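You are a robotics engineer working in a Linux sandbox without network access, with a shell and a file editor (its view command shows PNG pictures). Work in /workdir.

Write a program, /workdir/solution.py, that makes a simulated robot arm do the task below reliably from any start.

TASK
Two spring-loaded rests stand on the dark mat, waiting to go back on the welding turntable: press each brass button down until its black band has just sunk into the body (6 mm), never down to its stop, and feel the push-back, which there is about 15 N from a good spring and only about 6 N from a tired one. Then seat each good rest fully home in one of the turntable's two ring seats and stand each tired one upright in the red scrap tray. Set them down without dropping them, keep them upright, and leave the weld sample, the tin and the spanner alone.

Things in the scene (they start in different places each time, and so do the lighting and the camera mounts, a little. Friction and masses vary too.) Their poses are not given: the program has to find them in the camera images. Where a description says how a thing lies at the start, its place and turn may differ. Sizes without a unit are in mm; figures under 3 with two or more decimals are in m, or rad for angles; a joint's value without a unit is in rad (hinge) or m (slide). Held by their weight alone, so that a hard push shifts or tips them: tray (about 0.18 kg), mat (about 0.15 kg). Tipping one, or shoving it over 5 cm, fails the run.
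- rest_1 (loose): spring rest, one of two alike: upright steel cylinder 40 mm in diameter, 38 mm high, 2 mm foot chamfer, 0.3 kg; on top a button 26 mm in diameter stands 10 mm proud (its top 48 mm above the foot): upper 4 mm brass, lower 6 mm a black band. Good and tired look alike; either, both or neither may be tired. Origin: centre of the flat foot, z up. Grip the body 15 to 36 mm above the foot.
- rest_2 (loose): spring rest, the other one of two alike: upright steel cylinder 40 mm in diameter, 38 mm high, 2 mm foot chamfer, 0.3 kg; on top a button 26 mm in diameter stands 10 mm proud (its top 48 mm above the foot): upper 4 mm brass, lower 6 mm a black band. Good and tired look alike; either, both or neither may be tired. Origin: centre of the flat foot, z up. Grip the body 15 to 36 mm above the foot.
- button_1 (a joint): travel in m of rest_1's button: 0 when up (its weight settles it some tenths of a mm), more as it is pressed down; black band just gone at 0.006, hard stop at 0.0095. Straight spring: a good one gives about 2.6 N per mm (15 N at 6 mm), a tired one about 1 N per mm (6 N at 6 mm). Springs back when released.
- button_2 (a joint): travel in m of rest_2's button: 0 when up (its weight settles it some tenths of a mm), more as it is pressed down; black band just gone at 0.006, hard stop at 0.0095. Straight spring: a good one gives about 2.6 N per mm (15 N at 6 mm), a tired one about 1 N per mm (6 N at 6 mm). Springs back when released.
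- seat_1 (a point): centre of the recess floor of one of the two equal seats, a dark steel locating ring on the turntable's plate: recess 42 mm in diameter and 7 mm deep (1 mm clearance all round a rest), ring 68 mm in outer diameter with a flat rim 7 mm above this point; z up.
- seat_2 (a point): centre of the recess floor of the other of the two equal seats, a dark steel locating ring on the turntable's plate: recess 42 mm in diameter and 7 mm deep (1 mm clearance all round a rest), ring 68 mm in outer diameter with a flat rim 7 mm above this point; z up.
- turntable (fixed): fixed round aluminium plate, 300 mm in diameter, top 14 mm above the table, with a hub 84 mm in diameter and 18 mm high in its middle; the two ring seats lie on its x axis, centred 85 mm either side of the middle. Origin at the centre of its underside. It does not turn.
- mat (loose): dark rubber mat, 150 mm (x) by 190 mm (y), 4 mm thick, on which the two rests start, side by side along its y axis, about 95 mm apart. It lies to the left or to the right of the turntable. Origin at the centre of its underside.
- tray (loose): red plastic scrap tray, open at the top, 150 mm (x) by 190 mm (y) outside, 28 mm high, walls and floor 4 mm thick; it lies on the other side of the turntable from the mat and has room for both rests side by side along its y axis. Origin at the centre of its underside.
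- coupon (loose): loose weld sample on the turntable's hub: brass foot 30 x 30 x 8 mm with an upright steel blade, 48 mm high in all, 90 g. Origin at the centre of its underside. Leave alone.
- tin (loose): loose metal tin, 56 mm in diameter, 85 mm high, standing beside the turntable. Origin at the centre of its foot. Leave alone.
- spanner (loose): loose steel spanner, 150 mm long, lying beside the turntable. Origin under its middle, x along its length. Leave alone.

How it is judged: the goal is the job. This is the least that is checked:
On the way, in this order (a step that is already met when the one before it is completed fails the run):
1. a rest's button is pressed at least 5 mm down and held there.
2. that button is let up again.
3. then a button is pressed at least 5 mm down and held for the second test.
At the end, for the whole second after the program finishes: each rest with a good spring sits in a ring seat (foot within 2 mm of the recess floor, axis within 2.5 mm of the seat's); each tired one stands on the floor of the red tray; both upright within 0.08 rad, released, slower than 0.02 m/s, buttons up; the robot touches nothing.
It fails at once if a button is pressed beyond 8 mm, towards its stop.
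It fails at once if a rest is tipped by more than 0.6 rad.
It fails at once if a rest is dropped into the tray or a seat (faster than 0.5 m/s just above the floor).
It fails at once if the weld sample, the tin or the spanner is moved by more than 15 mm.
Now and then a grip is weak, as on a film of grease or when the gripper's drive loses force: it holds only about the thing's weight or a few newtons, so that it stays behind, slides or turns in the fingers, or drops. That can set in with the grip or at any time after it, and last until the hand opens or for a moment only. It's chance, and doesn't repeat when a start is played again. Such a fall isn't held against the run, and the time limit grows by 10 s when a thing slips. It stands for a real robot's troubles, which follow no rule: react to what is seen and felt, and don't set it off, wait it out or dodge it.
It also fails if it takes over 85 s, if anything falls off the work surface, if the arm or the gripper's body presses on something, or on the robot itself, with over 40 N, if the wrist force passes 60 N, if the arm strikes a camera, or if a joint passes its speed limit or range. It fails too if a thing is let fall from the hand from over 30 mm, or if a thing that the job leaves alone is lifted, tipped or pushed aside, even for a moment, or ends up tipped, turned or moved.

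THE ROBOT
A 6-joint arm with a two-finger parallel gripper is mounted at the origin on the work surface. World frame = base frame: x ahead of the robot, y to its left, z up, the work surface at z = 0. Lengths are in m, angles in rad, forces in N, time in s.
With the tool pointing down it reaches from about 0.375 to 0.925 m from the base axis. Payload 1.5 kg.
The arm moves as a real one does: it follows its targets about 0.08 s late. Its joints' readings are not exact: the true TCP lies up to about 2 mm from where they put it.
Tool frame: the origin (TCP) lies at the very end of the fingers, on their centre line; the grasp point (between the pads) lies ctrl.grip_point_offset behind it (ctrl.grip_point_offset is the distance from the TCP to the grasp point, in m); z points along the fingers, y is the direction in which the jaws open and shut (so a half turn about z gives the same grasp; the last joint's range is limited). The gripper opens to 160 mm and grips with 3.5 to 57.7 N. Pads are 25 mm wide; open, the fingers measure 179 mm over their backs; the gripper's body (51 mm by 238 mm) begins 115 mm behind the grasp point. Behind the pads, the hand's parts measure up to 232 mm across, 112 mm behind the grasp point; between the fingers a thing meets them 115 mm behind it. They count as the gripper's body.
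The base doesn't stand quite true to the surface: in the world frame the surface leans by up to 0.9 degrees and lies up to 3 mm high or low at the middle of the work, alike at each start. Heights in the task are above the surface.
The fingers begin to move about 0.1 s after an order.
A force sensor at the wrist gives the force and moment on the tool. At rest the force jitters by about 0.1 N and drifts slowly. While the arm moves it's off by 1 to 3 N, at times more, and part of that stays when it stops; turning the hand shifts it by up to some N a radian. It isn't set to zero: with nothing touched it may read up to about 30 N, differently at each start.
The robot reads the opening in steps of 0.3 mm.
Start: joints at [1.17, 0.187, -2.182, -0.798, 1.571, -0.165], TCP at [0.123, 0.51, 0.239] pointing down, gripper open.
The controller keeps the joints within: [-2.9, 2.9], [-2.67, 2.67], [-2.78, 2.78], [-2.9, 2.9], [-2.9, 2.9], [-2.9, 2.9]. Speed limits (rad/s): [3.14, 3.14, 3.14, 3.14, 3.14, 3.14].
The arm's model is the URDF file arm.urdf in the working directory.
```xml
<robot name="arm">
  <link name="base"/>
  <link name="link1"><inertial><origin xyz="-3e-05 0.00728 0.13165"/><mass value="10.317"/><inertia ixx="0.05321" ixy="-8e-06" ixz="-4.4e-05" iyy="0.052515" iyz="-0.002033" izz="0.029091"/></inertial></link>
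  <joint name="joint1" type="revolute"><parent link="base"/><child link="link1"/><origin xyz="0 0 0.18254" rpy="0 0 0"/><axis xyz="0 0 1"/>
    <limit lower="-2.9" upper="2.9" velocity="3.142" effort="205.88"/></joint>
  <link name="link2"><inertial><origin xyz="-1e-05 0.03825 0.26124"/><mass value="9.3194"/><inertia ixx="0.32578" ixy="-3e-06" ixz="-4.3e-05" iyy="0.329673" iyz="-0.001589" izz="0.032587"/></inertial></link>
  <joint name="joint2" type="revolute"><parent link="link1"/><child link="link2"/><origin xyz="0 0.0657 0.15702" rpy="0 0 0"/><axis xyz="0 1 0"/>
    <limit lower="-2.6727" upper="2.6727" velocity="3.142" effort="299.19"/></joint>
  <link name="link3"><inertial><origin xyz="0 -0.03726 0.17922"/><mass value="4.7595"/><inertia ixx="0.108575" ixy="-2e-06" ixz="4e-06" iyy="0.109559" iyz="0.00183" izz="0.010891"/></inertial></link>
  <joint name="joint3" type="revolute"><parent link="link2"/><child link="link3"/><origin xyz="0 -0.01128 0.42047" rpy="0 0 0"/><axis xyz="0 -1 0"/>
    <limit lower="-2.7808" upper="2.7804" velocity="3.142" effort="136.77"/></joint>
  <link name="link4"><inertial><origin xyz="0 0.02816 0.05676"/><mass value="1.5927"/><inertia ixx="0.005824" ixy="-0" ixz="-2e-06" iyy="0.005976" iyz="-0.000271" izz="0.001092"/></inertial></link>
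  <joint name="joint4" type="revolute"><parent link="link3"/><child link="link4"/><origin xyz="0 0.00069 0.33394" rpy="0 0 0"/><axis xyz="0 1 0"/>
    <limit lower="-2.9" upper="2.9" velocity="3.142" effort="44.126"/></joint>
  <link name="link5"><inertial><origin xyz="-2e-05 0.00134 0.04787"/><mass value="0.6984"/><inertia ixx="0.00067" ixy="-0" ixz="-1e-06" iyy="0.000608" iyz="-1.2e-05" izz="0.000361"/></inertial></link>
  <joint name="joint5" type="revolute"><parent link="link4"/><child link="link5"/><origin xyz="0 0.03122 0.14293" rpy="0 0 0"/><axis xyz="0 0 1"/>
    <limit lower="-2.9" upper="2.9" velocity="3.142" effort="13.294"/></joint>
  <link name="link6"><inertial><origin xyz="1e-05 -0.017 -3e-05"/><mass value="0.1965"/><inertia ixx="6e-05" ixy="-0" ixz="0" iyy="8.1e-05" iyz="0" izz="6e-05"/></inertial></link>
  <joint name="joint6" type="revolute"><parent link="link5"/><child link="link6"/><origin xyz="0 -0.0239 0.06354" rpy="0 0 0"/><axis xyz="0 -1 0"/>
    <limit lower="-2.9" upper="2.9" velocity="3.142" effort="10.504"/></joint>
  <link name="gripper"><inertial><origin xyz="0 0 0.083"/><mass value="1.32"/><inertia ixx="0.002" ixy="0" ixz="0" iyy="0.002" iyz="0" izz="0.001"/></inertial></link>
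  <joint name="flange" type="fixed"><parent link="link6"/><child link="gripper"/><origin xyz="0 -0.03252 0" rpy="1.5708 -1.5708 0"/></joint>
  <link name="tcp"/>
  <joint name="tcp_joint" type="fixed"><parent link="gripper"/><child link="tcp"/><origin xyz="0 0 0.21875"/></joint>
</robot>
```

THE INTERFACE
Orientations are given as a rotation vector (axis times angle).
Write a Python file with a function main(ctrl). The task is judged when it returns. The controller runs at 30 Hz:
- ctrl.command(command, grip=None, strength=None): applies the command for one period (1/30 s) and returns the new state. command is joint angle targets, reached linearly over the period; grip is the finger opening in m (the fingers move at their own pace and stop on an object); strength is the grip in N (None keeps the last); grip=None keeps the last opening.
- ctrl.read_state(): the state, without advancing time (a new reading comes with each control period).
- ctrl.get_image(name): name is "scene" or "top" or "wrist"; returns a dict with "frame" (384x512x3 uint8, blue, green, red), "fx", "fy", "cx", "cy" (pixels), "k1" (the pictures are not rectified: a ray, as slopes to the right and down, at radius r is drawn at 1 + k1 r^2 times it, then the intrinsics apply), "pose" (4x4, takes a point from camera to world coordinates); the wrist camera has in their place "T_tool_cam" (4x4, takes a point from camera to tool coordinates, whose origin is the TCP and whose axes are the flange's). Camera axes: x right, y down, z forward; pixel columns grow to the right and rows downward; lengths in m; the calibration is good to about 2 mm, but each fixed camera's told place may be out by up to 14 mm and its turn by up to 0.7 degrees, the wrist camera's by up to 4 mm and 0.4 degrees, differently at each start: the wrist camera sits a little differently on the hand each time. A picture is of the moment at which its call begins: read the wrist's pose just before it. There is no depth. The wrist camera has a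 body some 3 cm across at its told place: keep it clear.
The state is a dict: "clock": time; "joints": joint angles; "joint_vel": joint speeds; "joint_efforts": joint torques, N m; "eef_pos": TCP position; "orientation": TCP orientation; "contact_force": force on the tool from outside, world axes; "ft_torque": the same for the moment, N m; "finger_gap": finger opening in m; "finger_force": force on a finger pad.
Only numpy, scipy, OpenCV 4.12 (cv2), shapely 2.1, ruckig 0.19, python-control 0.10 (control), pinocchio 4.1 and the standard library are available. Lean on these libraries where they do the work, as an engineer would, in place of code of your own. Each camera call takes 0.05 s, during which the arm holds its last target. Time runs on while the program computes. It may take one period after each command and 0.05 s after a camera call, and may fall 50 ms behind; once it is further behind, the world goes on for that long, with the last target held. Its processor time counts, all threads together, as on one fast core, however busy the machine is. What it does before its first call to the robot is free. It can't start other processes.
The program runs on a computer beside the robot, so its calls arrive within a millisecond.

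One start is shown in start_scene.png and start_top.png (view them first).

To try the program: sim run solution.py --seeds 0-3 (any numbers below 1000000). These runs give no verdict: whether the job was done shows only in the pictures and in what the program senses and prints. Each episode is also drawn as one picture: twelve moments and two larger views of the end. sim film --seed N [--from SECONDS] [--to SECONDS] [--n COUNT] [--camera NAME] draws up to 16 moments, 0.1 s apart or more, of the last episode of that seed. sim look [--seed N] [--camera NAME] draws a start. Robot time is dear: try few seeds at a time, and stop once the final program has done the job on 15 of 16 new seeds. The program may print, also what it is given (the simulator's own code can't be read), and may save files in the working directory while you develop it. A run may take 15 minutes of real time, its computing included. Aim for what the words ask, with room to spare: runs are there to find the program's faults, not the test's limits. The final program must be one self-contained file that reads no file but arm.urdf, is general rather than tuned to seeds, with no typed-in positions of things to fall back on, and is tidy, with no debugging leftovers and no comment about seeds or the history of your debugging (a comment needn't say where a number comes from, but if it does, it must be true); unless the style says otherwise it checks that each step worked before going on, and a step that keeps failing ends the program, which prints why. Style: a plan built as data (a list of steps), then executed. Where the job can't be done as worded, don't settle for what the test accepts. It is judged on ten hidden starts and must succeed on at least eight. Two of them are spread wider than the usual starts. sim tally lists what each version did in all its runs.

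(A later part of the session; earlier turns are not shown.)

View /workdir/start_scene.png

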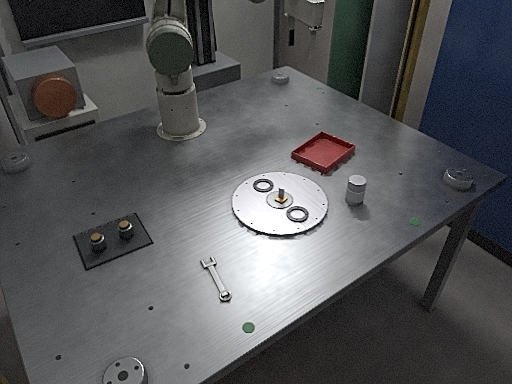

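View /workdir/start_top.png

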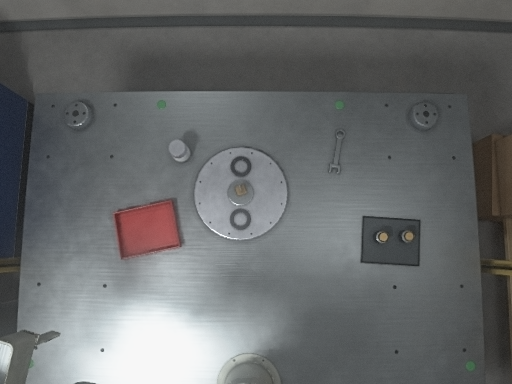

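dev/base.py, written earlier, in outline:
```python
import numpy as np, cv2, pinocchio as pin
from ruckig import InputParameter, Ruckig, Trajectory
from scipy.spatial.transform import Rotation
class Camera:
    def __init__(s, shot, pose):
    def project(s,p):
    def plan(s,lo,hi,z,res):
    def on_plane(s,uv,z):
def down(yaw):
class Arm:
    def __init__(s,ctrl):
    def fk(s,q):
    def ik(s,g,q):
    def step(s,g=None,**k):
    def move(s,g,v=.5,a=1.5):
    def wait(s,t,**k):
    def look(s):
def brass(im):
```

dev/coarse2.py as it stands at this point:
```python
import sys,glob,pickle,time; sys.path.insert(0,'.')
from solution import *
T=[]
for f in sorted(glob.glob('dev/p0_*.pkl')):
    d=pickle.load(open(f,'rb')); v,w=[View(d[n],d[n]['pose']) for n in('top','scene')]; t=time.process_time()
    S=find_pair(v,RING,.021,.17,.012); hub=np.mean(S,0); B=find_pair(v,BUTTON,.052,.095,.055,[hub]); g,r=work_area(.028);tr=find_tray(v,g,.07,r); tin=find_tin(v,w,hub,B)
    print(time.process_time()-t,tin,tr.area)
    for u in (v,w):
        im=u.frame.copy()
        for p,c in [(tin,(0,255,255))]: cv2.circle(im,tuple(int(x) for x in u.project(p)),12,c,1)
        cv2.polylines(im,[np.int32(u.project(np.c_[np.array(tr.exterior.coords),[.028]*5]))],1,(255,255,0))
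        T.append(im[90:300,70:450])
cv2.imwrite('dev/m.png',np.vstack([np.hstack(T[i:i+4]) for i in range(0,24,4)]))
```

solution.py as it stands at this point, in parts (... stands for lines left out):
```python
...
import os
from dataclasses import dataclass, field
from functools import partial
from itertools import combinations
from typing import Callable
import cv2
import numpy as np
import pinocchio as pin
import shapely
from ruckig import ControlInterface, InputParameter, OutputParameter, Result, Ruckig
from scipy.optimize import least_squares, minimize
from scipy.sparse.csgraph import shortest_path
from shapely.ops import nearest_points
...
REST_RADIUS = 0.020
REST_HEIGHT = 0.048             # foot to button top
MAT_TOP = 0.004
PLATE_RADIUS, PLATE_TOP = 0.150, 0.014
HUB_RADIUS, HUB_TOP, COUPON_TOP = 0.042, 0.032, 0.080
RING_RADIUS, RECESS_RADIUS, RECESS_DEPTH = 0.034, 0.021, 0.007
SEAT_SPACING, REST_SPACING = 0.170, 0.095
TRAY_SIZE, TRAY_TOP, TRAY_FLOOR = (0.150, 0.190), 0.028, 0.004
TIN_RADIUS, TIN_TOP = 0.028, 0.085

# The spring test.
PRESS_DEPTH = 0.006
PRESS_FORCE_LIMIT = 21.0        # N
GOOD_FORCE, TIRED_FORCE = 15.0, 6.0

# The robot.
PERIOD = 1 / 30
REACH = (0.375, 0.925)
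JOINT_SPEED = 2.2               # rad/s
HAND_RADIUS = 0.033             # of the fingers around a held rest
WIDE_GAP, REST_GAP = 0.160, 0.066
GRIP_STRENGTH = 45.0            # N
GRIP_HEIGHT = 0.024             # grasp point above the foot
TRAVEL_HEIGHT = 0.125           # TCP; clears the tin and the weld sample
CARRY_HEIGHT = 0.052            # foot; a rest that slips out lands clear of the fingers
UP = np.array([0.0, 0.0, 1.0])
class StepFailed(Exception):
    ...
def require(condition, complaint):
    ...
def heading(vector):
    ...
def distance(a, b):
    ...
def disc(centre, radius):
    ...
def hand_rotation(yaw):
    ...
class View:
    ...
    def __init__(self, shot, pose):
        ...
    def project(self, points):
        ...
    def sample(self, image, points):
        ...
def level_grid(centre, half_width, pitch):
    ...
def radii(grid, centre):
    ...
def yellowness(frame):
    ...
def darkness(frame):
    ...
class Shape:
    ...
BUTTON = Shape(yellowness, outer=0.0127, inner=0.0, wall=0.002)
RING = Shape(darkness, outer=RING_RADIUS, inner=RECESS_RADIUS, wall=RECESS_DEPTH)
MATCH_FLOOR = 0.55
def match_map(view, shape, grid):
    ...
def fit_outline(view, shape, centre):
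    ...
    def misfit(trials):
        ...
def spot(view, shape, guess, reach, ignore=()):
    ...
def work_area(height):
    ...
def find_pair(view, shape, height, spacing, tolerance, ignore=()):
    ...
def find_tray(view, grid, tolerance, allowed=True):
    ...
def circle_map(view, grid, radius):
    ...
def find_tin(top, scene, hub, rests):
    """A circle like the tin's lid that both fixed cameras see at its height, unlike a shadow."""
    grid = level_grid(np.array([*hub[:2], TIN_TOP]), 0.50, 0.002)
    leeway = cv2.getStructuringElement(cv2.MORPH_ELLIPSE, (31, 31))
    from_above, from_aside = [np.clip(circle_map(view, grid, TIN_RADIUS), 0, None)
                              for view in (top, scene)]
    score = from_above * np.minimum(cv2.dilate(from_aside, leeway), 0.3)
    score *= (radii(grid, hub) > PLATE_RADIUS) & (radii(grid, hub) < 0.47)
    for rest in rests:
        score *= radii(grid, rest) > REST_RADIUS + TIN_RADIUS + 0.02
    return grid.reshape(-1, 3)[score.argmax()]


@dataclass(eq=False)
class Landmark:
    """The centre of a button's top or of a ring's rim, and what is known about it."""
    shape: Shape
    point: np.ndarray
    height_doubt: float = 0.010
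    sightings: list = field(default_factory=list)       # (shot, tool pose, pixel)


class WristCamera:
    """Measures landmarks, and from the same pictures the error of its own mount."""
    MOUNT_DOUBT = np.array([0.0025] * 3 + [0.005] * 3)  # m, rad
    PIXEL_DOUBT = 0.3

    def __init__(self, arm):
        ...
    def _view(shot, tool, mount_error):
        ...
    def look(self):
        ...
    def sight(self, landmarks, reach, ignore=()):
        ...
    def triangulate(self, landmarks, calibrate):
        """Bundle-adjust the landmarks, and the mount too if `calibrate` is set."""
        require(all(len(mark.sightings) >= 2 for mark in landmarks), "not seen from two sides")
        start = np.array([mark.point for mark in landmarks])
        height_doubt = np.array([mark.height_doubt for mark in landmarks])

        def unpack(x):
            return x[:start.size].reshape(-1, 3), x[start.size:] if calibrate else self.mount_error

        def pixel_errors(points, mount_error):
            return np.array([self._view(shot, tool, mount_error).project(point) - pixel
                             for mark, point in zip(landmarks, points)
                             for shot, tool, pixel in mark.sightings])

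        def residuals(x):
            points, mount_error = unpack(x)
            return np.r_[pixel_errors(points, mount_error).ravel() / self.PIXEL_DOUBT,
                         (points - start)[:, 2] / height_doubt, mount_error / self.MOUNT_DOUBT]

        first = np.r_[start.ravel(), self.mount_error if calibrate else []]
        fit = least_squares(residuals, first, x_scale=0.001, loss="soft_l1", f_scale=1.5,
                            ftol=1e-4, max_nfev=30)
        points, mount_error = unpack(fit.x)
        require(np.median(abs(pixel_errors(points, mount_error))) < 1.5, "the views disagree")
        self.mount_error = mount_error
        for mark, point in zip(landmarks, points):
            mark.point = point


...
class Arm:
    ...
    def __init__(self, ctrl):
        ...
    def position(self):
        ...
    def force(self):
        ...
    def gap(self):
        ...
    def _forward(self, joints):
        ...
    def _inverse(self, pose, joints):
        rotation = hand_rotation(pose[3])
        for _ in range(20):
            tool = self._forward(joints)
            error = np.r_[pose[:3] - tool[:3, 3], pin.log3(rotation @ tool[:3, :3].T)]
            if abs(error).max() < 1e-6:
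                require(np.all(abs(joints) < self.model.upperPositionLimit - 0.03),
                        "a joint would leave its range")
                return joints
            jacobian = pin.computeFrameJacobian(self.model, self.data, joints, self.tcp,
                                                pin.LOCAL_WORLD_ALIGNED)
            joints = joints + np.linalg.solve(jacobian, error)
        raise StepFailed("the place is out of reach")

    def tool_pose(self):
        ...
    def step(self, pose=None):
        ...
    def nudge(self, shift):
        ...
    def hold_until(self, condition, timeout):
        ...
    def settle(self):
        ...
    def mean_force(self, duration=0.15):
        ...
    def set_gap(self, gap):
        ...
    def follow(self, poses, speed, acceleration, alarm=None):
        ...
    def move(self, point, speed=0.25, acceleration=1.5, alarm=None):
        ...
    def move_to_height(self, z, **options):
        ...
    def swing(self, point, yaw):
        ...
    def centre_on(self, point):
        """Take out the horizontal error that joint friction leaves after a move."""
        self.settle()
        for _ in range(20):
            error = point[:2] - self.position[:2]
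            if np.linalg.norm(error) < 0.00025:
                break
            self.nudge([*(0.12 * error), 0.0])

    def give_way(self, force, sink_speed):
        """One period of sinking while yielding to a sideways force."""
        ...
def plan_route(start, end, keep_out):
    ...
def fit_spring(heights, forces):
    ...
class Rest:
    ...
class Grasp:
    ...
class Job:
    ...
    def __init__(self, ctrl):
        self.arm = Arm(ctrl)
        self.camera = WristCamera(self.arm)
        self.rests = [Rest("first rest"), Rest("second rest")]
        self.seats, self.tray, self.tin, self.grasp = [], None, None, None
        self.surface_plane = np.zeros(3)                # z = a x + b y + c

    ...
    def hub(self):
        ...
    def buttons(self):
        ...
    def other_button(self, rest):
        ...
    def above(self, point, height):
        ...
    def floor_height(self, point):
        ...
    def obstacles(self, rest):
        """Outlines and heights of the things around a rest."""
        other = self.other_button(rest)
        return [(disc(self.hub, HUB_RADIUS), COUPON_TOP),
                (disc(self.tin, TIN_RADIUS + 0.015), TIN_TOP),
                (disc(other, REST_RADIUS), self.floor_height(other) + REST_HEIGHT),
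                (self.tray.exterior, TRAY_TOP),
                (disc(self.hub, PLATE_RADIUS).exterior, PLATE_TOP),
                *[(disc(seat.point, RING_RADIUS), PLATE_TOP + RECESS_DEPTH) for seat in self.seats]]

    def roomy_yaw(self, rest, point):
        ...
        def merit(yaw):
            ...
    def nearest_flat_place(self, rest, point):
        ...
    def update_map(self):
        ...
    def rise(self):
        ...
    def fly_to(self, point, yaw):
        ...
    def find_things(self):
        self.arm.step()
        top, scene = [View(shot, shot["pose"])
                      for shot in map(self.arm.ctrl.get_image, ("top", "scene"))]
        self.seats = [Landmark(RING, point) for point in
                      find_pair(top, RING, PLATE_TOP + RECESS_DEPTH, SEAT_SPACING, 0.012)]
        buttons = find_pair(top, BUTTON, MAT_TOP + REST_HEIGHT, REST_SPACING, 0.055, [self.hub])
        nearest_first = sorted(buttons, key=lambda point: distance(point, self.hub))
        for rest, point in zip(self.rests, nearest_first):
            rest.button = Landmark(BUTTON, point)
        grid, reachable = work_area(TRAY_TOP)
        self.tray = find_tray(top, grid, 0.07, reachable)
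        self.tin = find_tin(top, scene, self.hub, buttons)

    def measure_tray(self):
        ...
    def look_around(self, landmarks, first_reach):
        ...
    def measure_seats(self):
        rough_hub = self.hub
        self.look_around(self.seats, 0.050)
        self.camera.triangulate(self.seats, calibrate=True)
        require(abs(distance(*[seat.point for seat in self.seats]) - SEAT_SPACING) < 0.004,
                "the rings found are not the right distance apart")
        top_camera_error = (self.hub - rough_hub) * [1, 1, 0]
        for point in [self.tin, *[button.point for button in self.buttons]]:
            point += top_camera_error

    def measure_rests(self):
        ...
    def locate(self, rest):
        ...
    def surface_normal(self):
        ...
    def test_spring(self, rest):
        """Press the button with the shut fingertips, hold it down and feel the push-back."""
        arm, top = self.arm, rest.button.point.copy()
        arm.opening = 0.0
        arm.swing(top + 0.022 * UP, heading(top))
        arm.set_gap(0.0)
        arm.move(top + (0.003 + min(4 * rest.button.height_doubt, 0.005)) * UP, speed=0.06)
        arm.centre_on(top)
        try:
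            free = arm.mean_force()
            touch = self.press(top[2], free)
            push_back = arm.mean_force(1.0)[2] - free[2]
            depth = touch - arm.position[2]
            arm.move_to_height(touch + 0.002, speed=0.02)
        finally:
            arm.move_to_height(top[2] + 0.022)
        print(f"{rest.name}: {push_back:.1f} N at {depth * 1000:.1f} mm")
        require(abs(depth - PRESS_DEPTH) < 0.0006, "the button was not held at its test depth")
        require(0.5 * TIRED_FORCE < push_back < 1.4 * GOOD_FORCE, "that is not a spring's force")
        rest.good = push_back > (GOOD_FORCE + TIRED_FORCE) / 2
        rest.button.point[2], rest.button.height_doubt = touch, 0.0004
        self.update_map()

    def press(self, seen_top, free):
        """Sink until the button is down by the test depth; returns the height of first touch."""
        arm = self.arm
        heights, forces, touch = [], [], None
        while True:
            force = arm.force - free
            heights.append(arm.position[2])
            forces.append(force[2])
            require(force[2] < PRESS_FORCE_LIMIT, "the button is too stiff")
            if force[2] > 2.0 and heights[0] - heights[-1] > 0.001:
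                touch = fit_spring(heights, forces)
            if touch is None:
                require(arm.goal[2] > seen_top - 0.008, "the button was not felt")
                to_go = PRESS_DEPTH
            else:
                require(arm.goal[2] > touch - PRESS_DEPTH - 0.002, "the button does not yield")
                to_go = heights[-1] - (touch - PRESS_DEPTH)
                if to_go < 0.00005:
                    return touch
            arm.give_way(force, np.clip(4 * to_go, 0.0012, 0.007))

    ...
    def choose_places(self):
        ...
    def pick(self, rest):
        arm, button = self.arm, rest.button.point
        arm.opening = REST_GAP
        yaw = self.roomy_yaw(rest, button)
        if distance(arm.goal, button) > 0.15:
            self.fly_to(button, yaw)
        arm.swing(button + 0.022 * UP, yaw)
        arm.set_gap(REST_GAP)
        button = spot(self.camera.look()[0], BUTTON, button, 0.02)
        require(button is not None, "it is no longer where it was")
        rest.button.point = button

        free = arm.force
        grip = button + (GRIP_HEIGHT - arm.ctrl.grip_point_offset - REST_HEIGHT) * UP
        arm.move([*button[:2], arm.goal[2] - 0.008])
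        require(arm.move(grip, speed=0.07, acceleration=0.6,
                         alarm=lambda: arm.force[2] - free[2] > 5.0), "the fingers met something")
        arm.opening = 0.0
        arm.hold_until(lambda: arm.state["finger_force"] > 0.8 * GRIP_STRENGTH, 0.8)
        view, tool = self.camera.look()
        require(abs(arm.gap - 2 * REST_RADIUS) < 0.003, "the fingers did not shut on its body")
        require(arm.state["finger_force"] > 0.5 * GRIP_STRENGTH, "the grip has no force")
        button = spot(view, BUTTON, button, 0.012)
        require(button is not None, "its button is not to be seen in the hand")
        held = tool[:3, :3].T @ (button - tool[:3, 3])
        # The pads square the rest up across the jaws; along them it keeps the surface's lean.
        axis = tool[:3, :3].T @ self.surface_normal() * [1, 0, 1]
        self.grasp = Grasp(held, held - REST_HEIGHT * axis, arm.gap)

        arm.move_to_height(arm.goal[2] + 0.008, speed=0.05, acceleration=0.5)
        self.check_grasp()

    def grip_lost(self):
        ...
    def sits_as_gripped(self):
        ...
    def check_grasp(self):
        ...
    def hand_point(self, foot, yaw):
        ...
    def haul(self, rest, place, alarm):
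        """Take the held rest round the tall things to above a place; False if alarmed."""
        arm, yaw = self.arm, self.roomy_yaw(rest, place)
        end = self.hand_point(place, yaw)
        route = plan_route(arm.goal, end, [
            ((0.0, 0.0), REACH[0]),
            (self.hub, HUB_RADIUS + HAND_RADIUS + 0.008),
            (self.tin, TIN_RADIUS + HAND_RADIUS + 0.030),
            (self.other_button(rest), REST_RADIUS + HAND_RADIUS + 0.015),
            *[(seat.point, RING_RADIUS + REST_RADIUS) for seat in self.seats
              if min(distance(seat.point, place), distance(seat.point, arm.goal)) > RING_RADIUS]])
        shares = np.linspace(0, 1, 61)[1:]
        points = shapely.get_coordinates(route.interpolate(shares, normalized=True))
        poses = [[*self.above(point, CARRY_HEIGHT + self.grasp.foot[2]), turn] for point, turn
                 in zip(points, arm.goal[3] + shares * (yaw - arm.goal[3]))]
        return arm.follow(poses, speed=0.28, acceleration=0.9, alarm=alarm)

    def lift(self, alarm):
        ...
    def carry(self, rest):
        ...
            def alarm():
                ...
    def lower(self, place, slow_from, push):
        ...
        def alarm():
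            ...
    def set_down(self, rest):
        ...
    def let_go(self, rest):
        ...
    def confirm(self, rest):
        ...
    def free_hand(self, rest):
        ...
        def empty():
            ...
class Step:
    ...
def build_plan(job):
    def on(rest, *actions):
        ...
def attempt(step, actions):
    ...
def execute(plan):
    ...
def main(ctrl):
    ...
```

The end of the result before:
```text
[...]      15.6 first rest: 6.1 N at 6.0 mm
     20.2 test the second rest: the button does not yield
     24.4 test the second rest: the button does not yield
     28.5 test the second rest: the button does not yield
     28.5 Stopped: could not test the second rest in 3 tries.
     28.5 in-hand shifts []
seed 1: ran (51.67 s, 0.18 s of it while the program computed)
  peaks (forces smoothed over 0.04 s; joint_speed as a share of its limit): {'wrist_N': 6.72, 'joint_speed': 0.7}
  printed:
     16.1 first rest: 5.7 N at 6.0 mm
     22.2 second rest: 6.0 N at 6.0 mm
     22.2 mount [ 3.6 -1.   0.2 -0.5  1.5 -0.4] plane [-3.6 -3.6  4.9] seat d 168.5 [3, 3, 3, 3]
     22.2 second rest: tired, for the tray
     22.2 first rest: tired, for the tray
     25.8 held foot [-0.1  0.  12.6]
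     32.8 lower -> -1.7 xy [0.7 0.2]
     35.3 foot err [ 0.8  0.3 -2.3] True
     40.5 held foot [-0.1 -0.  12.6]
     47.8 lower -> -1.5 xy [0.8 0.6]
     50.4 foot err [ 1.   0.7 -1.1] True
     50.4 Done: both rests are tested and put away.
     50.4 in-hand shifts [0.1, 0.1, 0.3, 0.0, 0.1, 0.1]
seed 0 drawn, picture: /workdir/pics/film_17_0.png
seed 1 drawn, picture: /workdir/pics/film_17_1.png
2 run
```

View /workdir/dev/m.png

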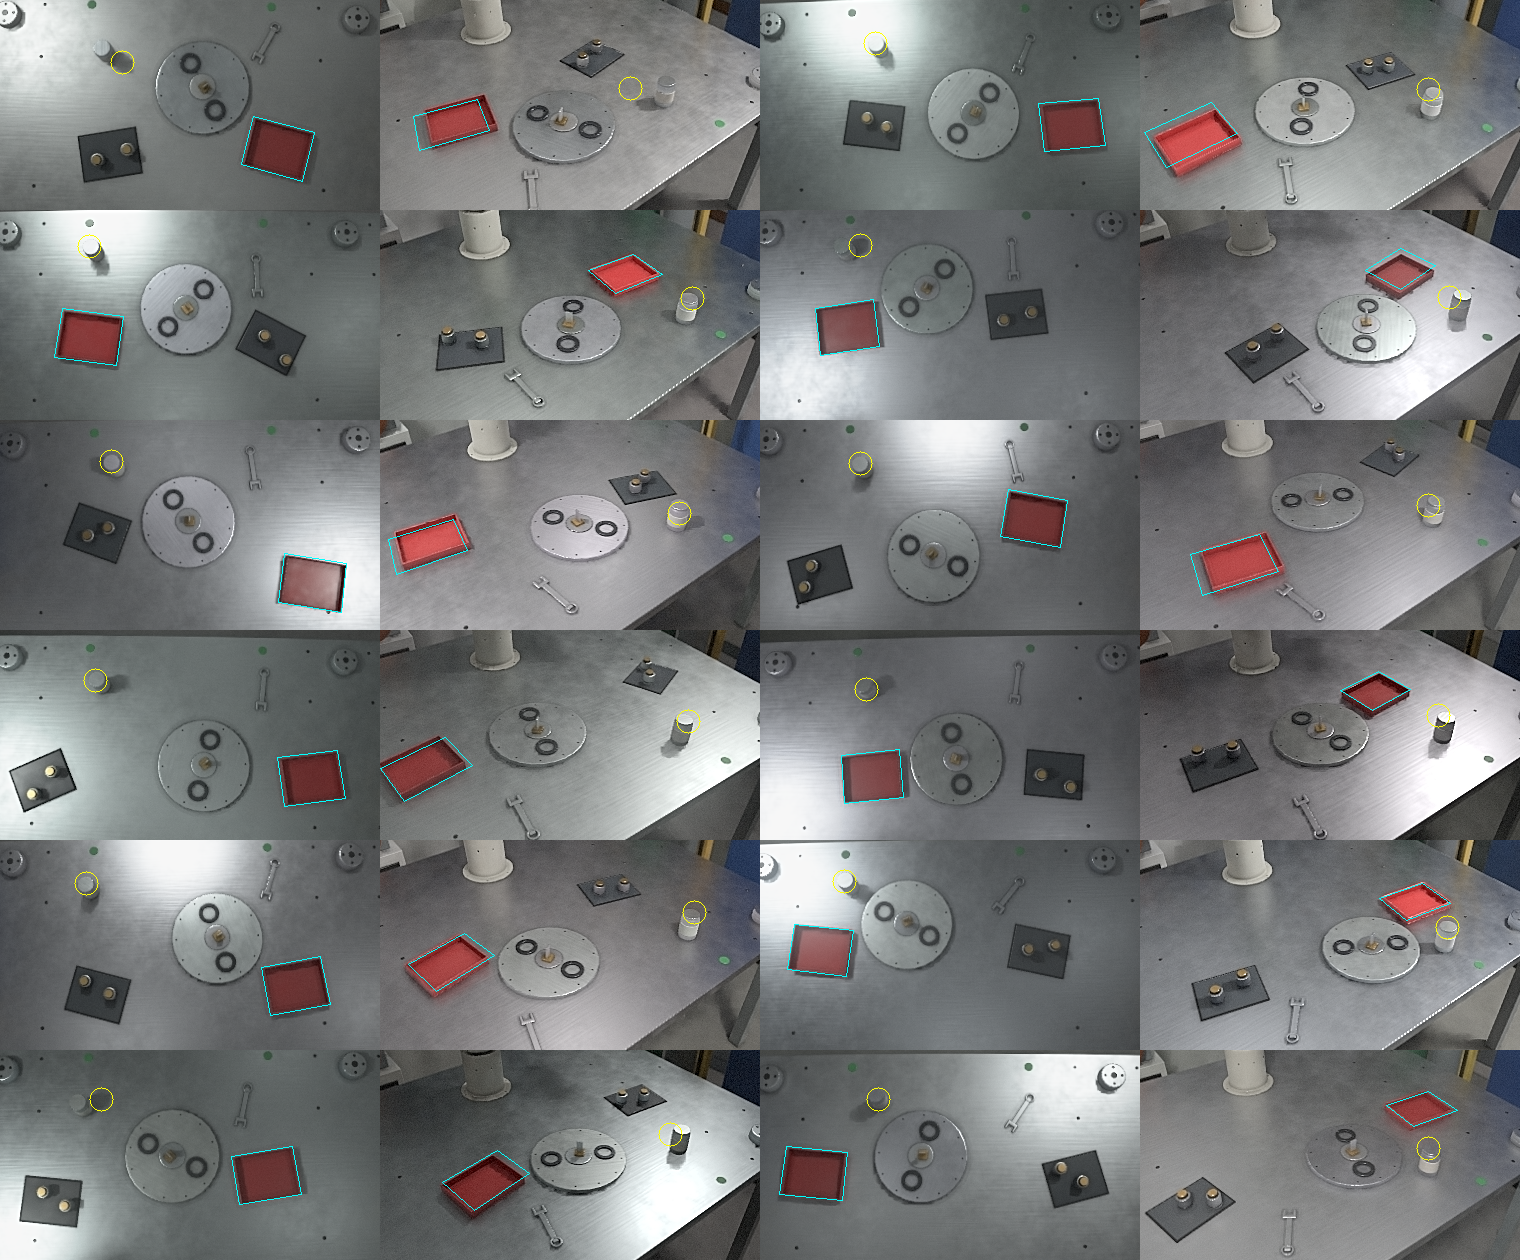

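```bash
cd /workdir; cat > dev/pl.py <<'E'
import sys,glob,pickle,numpy as np,matplotlib; matplotlib.use('Agg'); import matplotlib.pyplot as P
R=sorted(glob.glob('dev/run_*.pkl')); A=sys.argv[1:]
f,a=P.subplots(3,len(A),figsize=(20,12),squeeze=False,sharex='col')
for k,s in enumerate(A):
    i,t0,t1=map(float,s.split(',')); d=pickle.load(open(R[int(i)],'rb')); L=[l for l in d['log'] if t0<=l[0]['clock']<=t1]
    g=lambda k:np.array([l[0][k] for l in L]); t=g('clock'); G=np.array([l[1] for l in L])
    a[0,k].plot(t,g('contact_force')-g('contact_force')[0]); a[1,k].plot(t,(g('eef_pos')-G[:,:3])*1e3); a[1,k].set_ylim(-3,3)
    a[2,k].plot(t,g('eef_pos')[:,2]*1e3); a[2,k].plot(t,g('finger_gap')*1e3);a[2,k].plot(t,g('finger_force')); a[2,k].set_ylim(0,90)
    for e in d['ev']:
        if t0<=e[0]<=t1: a[2,k].text(e[0],2,e[1],rotation=90)
    for x in a[:,k]: x.grid()
P.tight_layout();P.savefig('dev/m.png',dpi=90)
E
ls dev/run*; python dev/pl.py 0,12,24.5 1,22,36
```

View /workdir/dev/m.png

View /workdir/pics/film_17_1.png

```text
dev/run_1799213815022.pkl
dev/run_1799213834282.pkl
```

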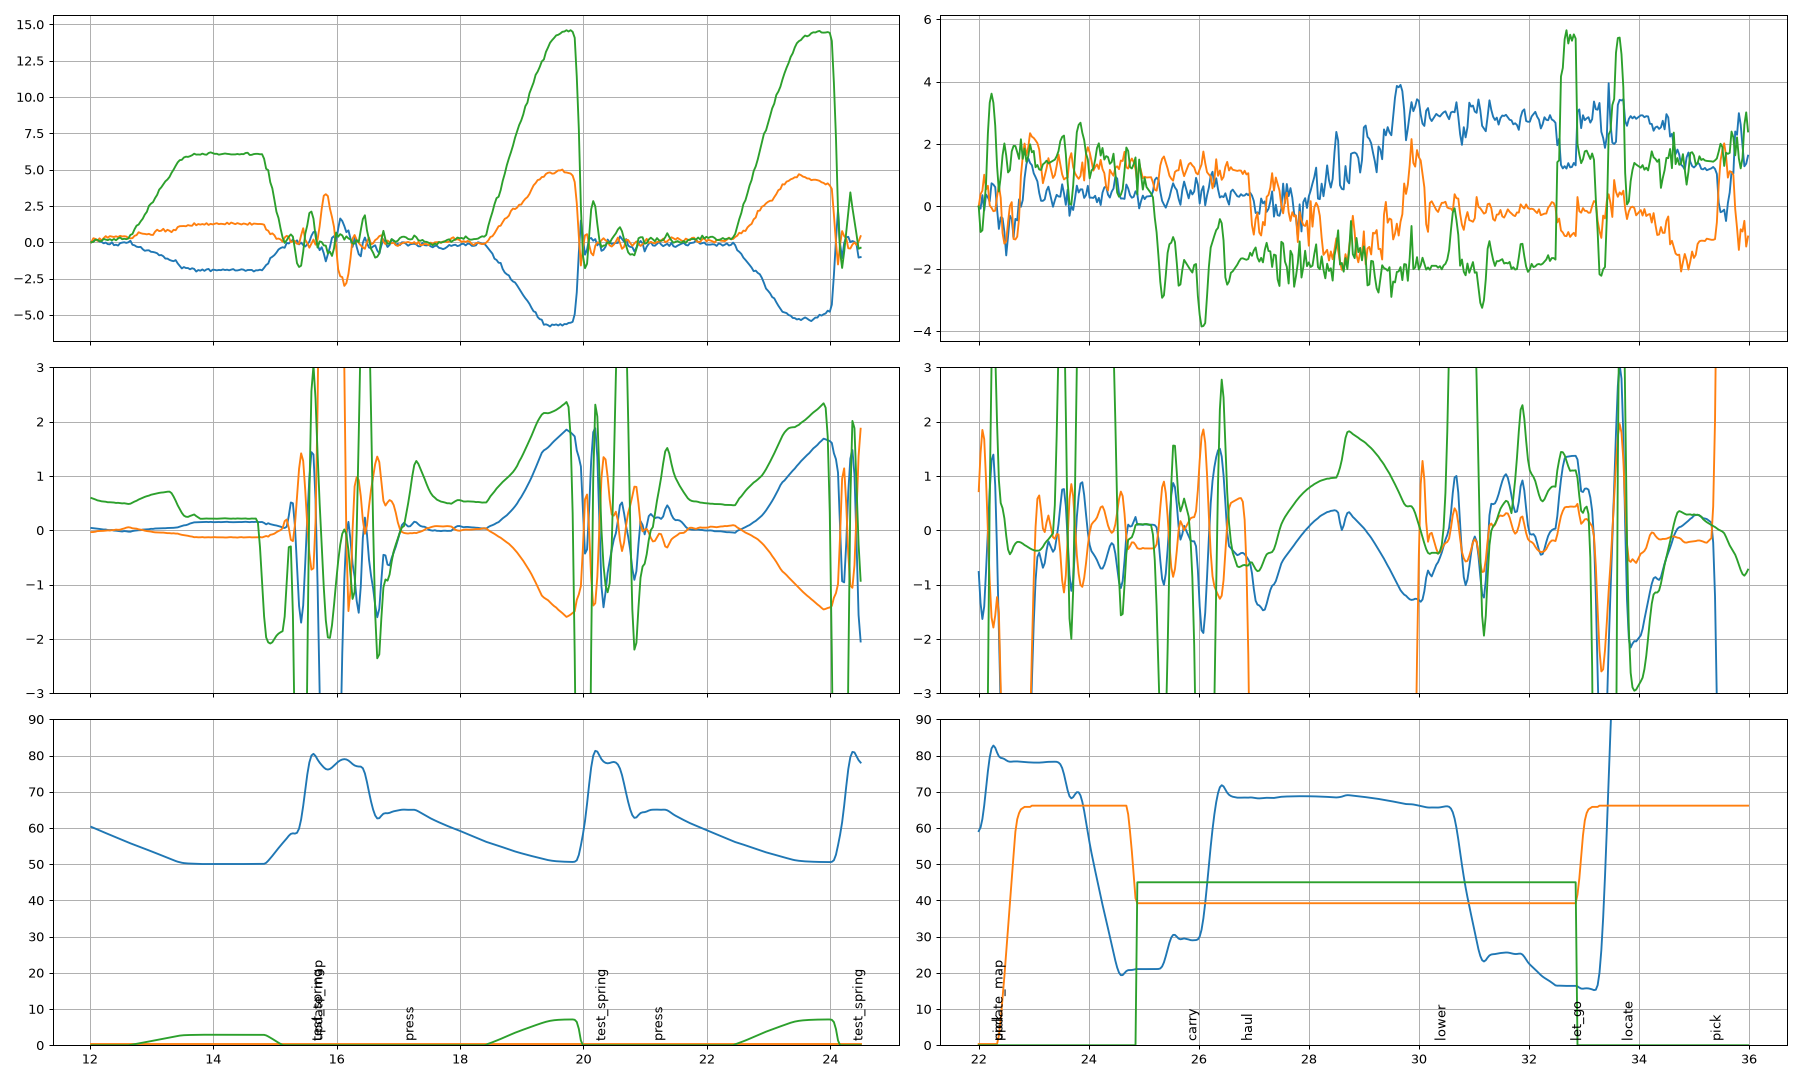

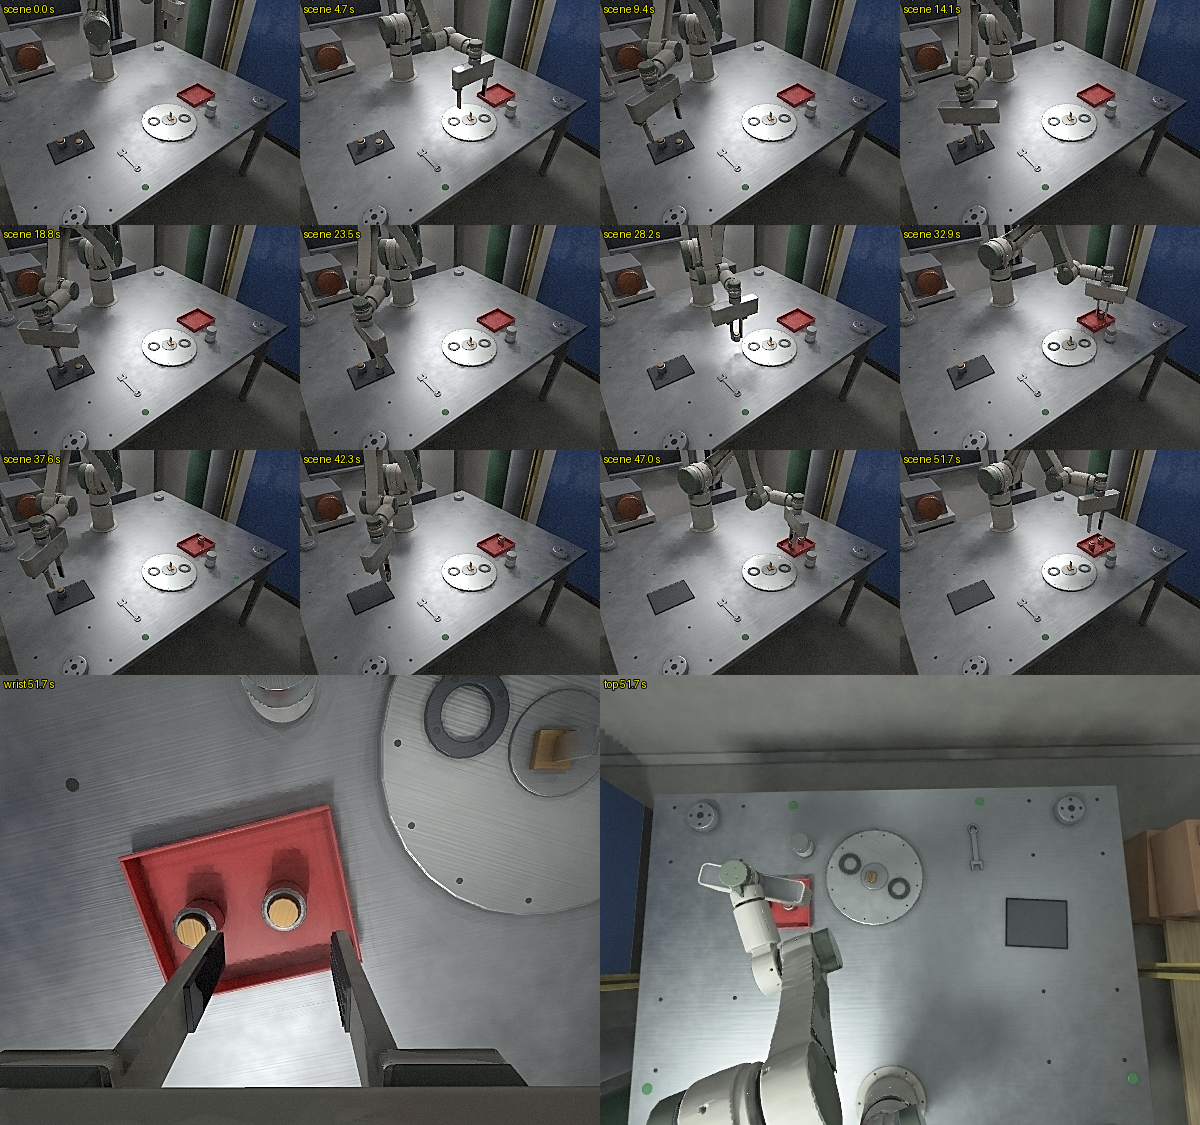

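```bash
cd /workdir; python - <<'E'
import sys,glob,pickle,numpy as np; sys.path.insert(0,'dev')
from base import *
np.set_printoptions(precision=2,suppress=True,linewidth=170)
d=pickle.load(open(sorted(glob.glob('dev/run_*.pkl'))[0],'rb'))
class C:
    def read_state(s): return d['log'][0][0]
a=Arm(C()); L=[l for l in d['log'] if 18.1<l[0]['clock']<20][::4]; s0=L[0][0]
for s,g,_ in L:
    q=a.ik(g,s['joints']); print('%.2f'%s['clock'],(s['joints']-q)*1e3,s['joint_efforts']-s0['joint_efforts'],s['contact_force']-s0['contact_force'],s['ft_torque']-s0['ft_torque'],(s['eef_pos']-s0['eef_pos'])*1e3)
E
```

```text
18.12 [ 0.09 -1.27  0.07  1.29 -0.    0.01] [0. 0. 0. 0. 0. 0.] [0. 0. 0.] [0. 0. 0.] [0. 0. 0.]
18.26 [ 0.08 -1.26  0.03  1.27 -0.    0.  ] [-0.16 -0.02 -0.03  0.02 -0.    0.02] [-0.12 -0.15 -0.05] [0.01 0.01 0.01] [-0.01  0.01 -0.95]
18.39 [ 0.08 -1.27 -0.01  1.25  0.    0.01] [-0.28 -0.06 -0.    0.03 -0.02 -0.01] [-0.   -0.2   0.11] [0.01 0.01 0.01] [-0.03  0.02 -1.89]
18.52 [ 0.1  -1.46 -0.05  1.02 -0.11  0.04] [-0.42  0.7   0.11  0.14  0.01  0.02] [-0.7   0.33  1.81] [ 0.13  0.16 -0.01] [ 0.03 -0.06 -2.66]
18.66 [ 0.12 -1.69  0.01  0.89 -0.18  0.06] [-0.6   1.47 -0.12  0.27  0.01 -0.  ] [-1.33  1.05  3.32] [ 0.29  0.37 -0.  ] [ 0.11 -0.14 -3.42]
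18.79 [ 0.13 -1.79  0.24  0.89 -0.19  0.07] [-0.78  2.23 -0.42  0.35  0.05  0.02] [-2.19  1.74  5.5 ] [0.46 0.58 0.  ] [ 0.19 -0.2  -4.21]
18.93 [ 0.15 -1.91  0.53  0.76 -0.21  0.06] [-0.81  2.91 -1.04  0.43  0.07 -0.01] [-2.88  2.29  7.36] [ 0.63  0.79 -0.01] [ 0.28 -0.29 -4.95]
19.06 [ 0.17 -2.19  0.92  0.67 -0.23  0.08] [-0.85  3.68 -1.8   0.48  0.04 -0.02] [-3.76  2.9   9.1 ] [ 0.84  0.99 -0.  ] [ 0.42 -0.4  -5.57]
19.19 [ 0.21 -2.44  1.46  0.61 -0.25  0.09] [-0.92  4.31 -2.88  0.53  0.05 -0.03] [-4.67  3.83 10.73] [1.02 1.2  0.  ] [ 0.57 -0.53 -6.17]
19.32 [ 0.24 -2.49  2.14  0.35 -0.25  0.09] [-0.9   4.73 -3.73  0.61  0.06 -0.04] [-5.25  4.4  12.18] [ 1.18  1.4  -0.01] [ 0.74 -0.67 -6.72]
19.46 [ 0.26 -2.27  2.26 -0.28 -0.3   0.11] [-0.97  5.07 -3.67  0.74  0.04 -0.02] [-5.71  4.72 13.46] [ 1.26  1.49 -0.  ] [ 0.64 -0.6  -7.26]
19.59 [ 0.27 -2.13  2.41 -0.85 -0.33  0.13] [-0.99  5.62 -3.82  0.82  0.05 -0.02] [-5.64  4.86 14.02] [ 1.28  1.51 -0.01] [ 0.56 -0.53 -7.51]
19.73 [ 0.27 -2.12  2.57 -1.22 -0.34  0.13] [-0.99  5.91 -4.03  0.91  0.06 -0.05] [-5.55  4.71 14.33] [ 1.24  1.47 -0.  ] [ 0.47 -0.46 -7.62]
19.86 [  0.24   9.43   2.53 -12.83  -0.31   0.14] [ -1.02 -14.67  -4.21   2.93   0.06  -0.03] [-4.86  4.06 13.81] [ 1.12  1.32 -0.01] [ 0.34 -0.35 -7.61]
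19.99 [ -0.04  30.34   2.28 -27.23   0.15   0.07] [ -0.99 -21.63  -4.41   1.52   0.    -0.04] [ 0.37 -0.48 -1.2 ] [-0.02  0.    0.  ] [-1.01  0.82 -0.04]
```

```bash
cd /workdir; python - <<'E'
s=open('solution.py').read()
def rep(a,b,n=1):
    global s
    assert s.count(a)==n,(a,s.count(a)); s=s.replace(a,b)
# press
a=s.index('        try:\n            free = arm.mean_force()'); b=s.index('        print(f"{rest.name}: {push_back')
s=s[:a]+'''        try:
            free = arm.mean_force()
            touch = self.press(top, free)
            held = []
            for _ in range(round(HOLD_TIME / PERIOD)):
                arm.steer(top, 2 * (arm.position[2] - (touch - PRESS_DEPTH)))
                held.append([arm.force[2] - free[2], touch - arm.position[2]])
            push_back, depth = np.mean(held, axis=0)
            arm.move(top + 0.002 * UP, speed=0.025)
        finally:
            arm.move_to_height(top[2] + 0.022)
'''+s[b:]
rep('PRESS_DEPTH = 0.006\n','PRESS_DEPTH = 0.006\nHOLD_TIME = 1.0                 # s\n')
rep('def press(self, seen_top, free)','def press(self, top, free)')
rep('arm.goal[2] > seen_top - 0.008','arm.goal[2] > top[2] - 0.008')
rep('PRESS_DEPTH - 0.002, "the button does','PRESS_DEPTH - 0.004, "the button does')
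rep('arm.give_way(force, np.clip(4 * to_go, 0.0012, 0.007))','arm.steer(top, np.clip(4 * to_go, 0.0015, 0.007))')
rep('''        for _ in range(20):
            error = point[:2] - self.position[:2]
            if np.linalg.norm(error) < 0.00025:
                break
            self.nudge([*(0.12 * error), 0.0])
''','''        for _ in range(20):
            if distance(point, self.position) < 0.00025:
                break
            self.steer(point, 0.0)

    def steer(self, point, sink_speed):
        """One period of sinking while keeping the measured TCP over a point."""
        self.nudge([*(0.12 * (point[:2] - self.position[:2])), -sink_speed * PERIOD])
''')
rep('''        arm.move([*button[:2], arm.goal[2] - 0.008])
''','')
# BA span
rep('''        """Bundle-adjust the landmarks, and the mount too if `calibrate` is set."""''','''        """Bundle-adjust the landmarks.

        To `calibrate` the mount as well, the first two must be the seats: they set the scale.
        """''')
rep('''            return np.r_[pixel_errors(points, mount_error).ravel() / self.PIXEL_DOUBT,
                         (points - start)[:, 2] / height_doubt, mount_error / self.MOUNT_DOUBT]''','''            spacing_error = distance(*points[:2]) - SEAT_SPACING if calibrate else 0.0
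            return np.r_[pixel_errors(points, mount_error).ravel() / self.PIXEL_DOUBT,
                         (points - start)[:, 2] / height_doubt, mount_error / self.MOUNT_DOUBT,
                         spacing_error / self.SPACING_DOUBT]''')
rep('    PIXEL_DOUBT = 0.3\n','    PIXEL_DOUBT = 0.3\n    SPACING_DOUBT = 0.0003\n')
# tin candidates
rep('''    """A circle like the tin's lid that both fixed cameras see at its height, unlike a shadow."""''','''    """The likeliest places of the tin: circles like its lid, seen by both fixed cameras.

    Grey on grey, it is easily confused with a shadow, so close runners-up are kept too.
    """''')
rep('''REST_RADIUS + TIN_RADIUS + 0.02
    return grid.reshape(-1, 3)[score.argmax()]
''','''REST_RADIUS + TIN_RADIUS + 0.02
    places, floor = [], 0.55 * score.max()
    while len(places) < 3 and score.max() > floor:
        places.append(grid.reshape(-1, 3)[score.argmax()].copy())
        score *= radii(grid, places[-1]) > TIN_RADIUS
    return places
''')
rep('self.seats, self.tray, self.tin, self.grasp = [], None, None, None','self.seats, self.tin_places, self.tray, self.grasp = [], [], None, None')
rep('(disc(self.tin, TIN_RADIUS + 0.015), TIN_TOP),','*[(disc(tin, TIN_RADIUS + 0.015), TIN_TOP) for tin in self.tin_places],')
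rep('self.tin = find_tin','self.tin_places = find_tin')
rep('[self.tin, *[button.point for button in self.buttons]]','self.tin_places + [button.point for button in self.buttons]')
rep('(self.tin, TIN_RADIUS + HAND_RADIUS + 0.030),','*[(tin, TIN_RADIUS + HAND_RADIUS + 0.025) for tin in self.tin_places],')
open('solution.py','w').write(s)
E
sed -i 's/print(time.process_time()-t,tin,tr.area)/pass/; s/for p,c in \[(tin,(0,255,255))\]/for p,c in [(x,(0,255,255)) for x in tin]/' dev/coarse2.py; python dev/coarse2.py; rm dev/run_*; cat solution.py dev/wrap.py > dev_run.py; sim run dev_run.py --seeds 0,2,3,4
```

View /workdir/dev/m.png

```text
seed 0: ran (53.69 s, 0.24 s of it while the program computed)
  peaks (forces smoothed over 0.04 s; joint_speed as a share of its limit): {'wrist_N': 14.89, 'joint_speed': 0.7}
  printed:
     15.6 first rest: 6.1 N at 5.9 mm
     21.2 test the second rest: the button does not yield
     27.8 second rest: 14.9 N at 5.9 mm
     27.8 mount [-1.9 -1.8 -1.3 -0.9  9.3  2.3] plane [14.1 -9.1 -5.5] seat d 170.0 [3, 3, 3, 3]
     27.8 second rest: good, for a seat
     27.8 first rest: tired, for the tray
     31.0 held foot [ 0.2 -0.7 12.7]
     37.0 lower -> 0.8 xy [0.7 0.3]
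     39.7 foot err [ 1.7 -0.6  0.2] True
     44.3 held foot [ 0.4 -0.6 12.6]
     49.7 lower -> -1.8 xy [ 0.9 -0.1]
     52.3 foot err [ 0.9  0.1 -1.9] True
     52.3 Done: both rests are tested and put away.
     52.3 in-hand shifts [0.1, 0.2, 0.2, 0.0, 0.2, 0.1]
seed 2: ran (49.15 s, 0.17 s of it while the program computed)
  peaks (forces smoothed over 0.04 s; joint_speed as a share of its limit): {'wrist_N': 15.33, 'joint_speed': 0.7}
  printed:
     16.0 first rest: 14.8 N at 5.9 mm
     23.5 second rest: 14.9 N at 5.9 mm
     23.5 mount [ 0.4 -1.4 -3.7  1.  -0.8 -0.4] plane [ 4.4 -3.3  0.1] seat d 169.9 [3, 3, 3, 3]
     23.5 second rest: good, for a seat
     23.5 first rest: good, for a seat
     26.7 held foot [-0.3 -0.6 12.6]
     32.6 lower -> -0.4 xy [ 0.2 -0. ]
     35.3 foot err [ 0.4 -0.4 -0.2] True
     39.7 held foot [-0.5 -0.5 12.6]
     45.3 lower -> -1.5 xy [ 1.  -0.3]
     47.9 foot err [ 1.5 -0.5 -1.4] True
     47.9 Done: both rests are tested and put away.
     47.9 in-hand shifts [0.0, 0.1, 0.1, 0.0, 0.0, 0.1]
seed 3: ran (47.99 s, 0.21 s of it while the program computed)
  peaks (forces smoothed over 0.04 s; joint_speed as a share of its limit): {'wrist_N': 15.36, 'joint_speed': 0.7}
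  printed:
     16.3 first rest: 14.6 N at 5.9 mm
     22.1 second rest: 6.0 N at 6.0 mm
     22.1 mount [ 0.3  0.9 -0.7  1.1  4.4  0.8] plane [-2.  -0.4  4.7] seat d 170.0 [3, 3, 3, 3]
     22.1 first rest: good, for a seat
     22.1 second rest: tired, for the tray
     25.4 held foot [-0.4 -0.3 12.7]
     30.6 lower -> -0.8 xy [0.2 0.1]
     33.1 foot err [ 1.   0.1 -1. ] True
     37.2 held foot [-0.2 -0.2 12.6]
     44.2 lower -> -3.4 xy [0.6 0.7]
     46.7 foot err [ 1.   1.3 -3.8] True
     46.7 Done: both rests are tested and put away.
     46.7 in-hand shifts [0.1, 0.2, 0.2, 0.1, 0.1, 0.1]
seed 4: ran (51.83 s, 0.21 s of it while the program computed)
  peaks (forces smoothed over 0.04 s; joint_speed as a share of its limit): {'wrist_N': 16.43, 'joint_speed': 0.7}
  printed:
     15.7 first rest: 14.7 N at 5.9 mm
     21.0 test the second rest: the button does not yield
     26.9 second rest: 14.7 N at 6.0 mm
     26.9 mount [ 0.5  1.6 -5.7 -2.4  2.9  0.5] plane [ 1.7 -1.6  3. ] seat d 169.9 [3, 3, 3, 3]
     26.9 second rest: good, for a seat
     26.9 first rest: good, for a seat
     30.0 held foot [-0.4 -0.3 12.6]
     35.8 lower -> -1.5 xy [0.5 0.1]
     38.5 foot err [ 0.5 -0.2 -0.6] True
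     42.7 held foot [-0.5 -0.4 12.6]
     48.0 lower -> -1.4 xy [ 0.7 -0.3]
     50.5 foot err [ 0.9 -0.5 -1. ] True
     50.5 Done: both rests are tested and put away.
     50.5 in-hand shifts [0.1, 0.2, 0.1, 0.1, 0.1, 0.3]
seed 0 drawn, picture: /workdir/pics/film_21_0.png
seed 2 drawn, picture: /workdir/pics/film_21_2.png
seed 3 drawn, picture: /workdir/pics/film_21_3.png
seed 4 drawn, picture: /workdir/pics/film_21_4.png
4 run
```

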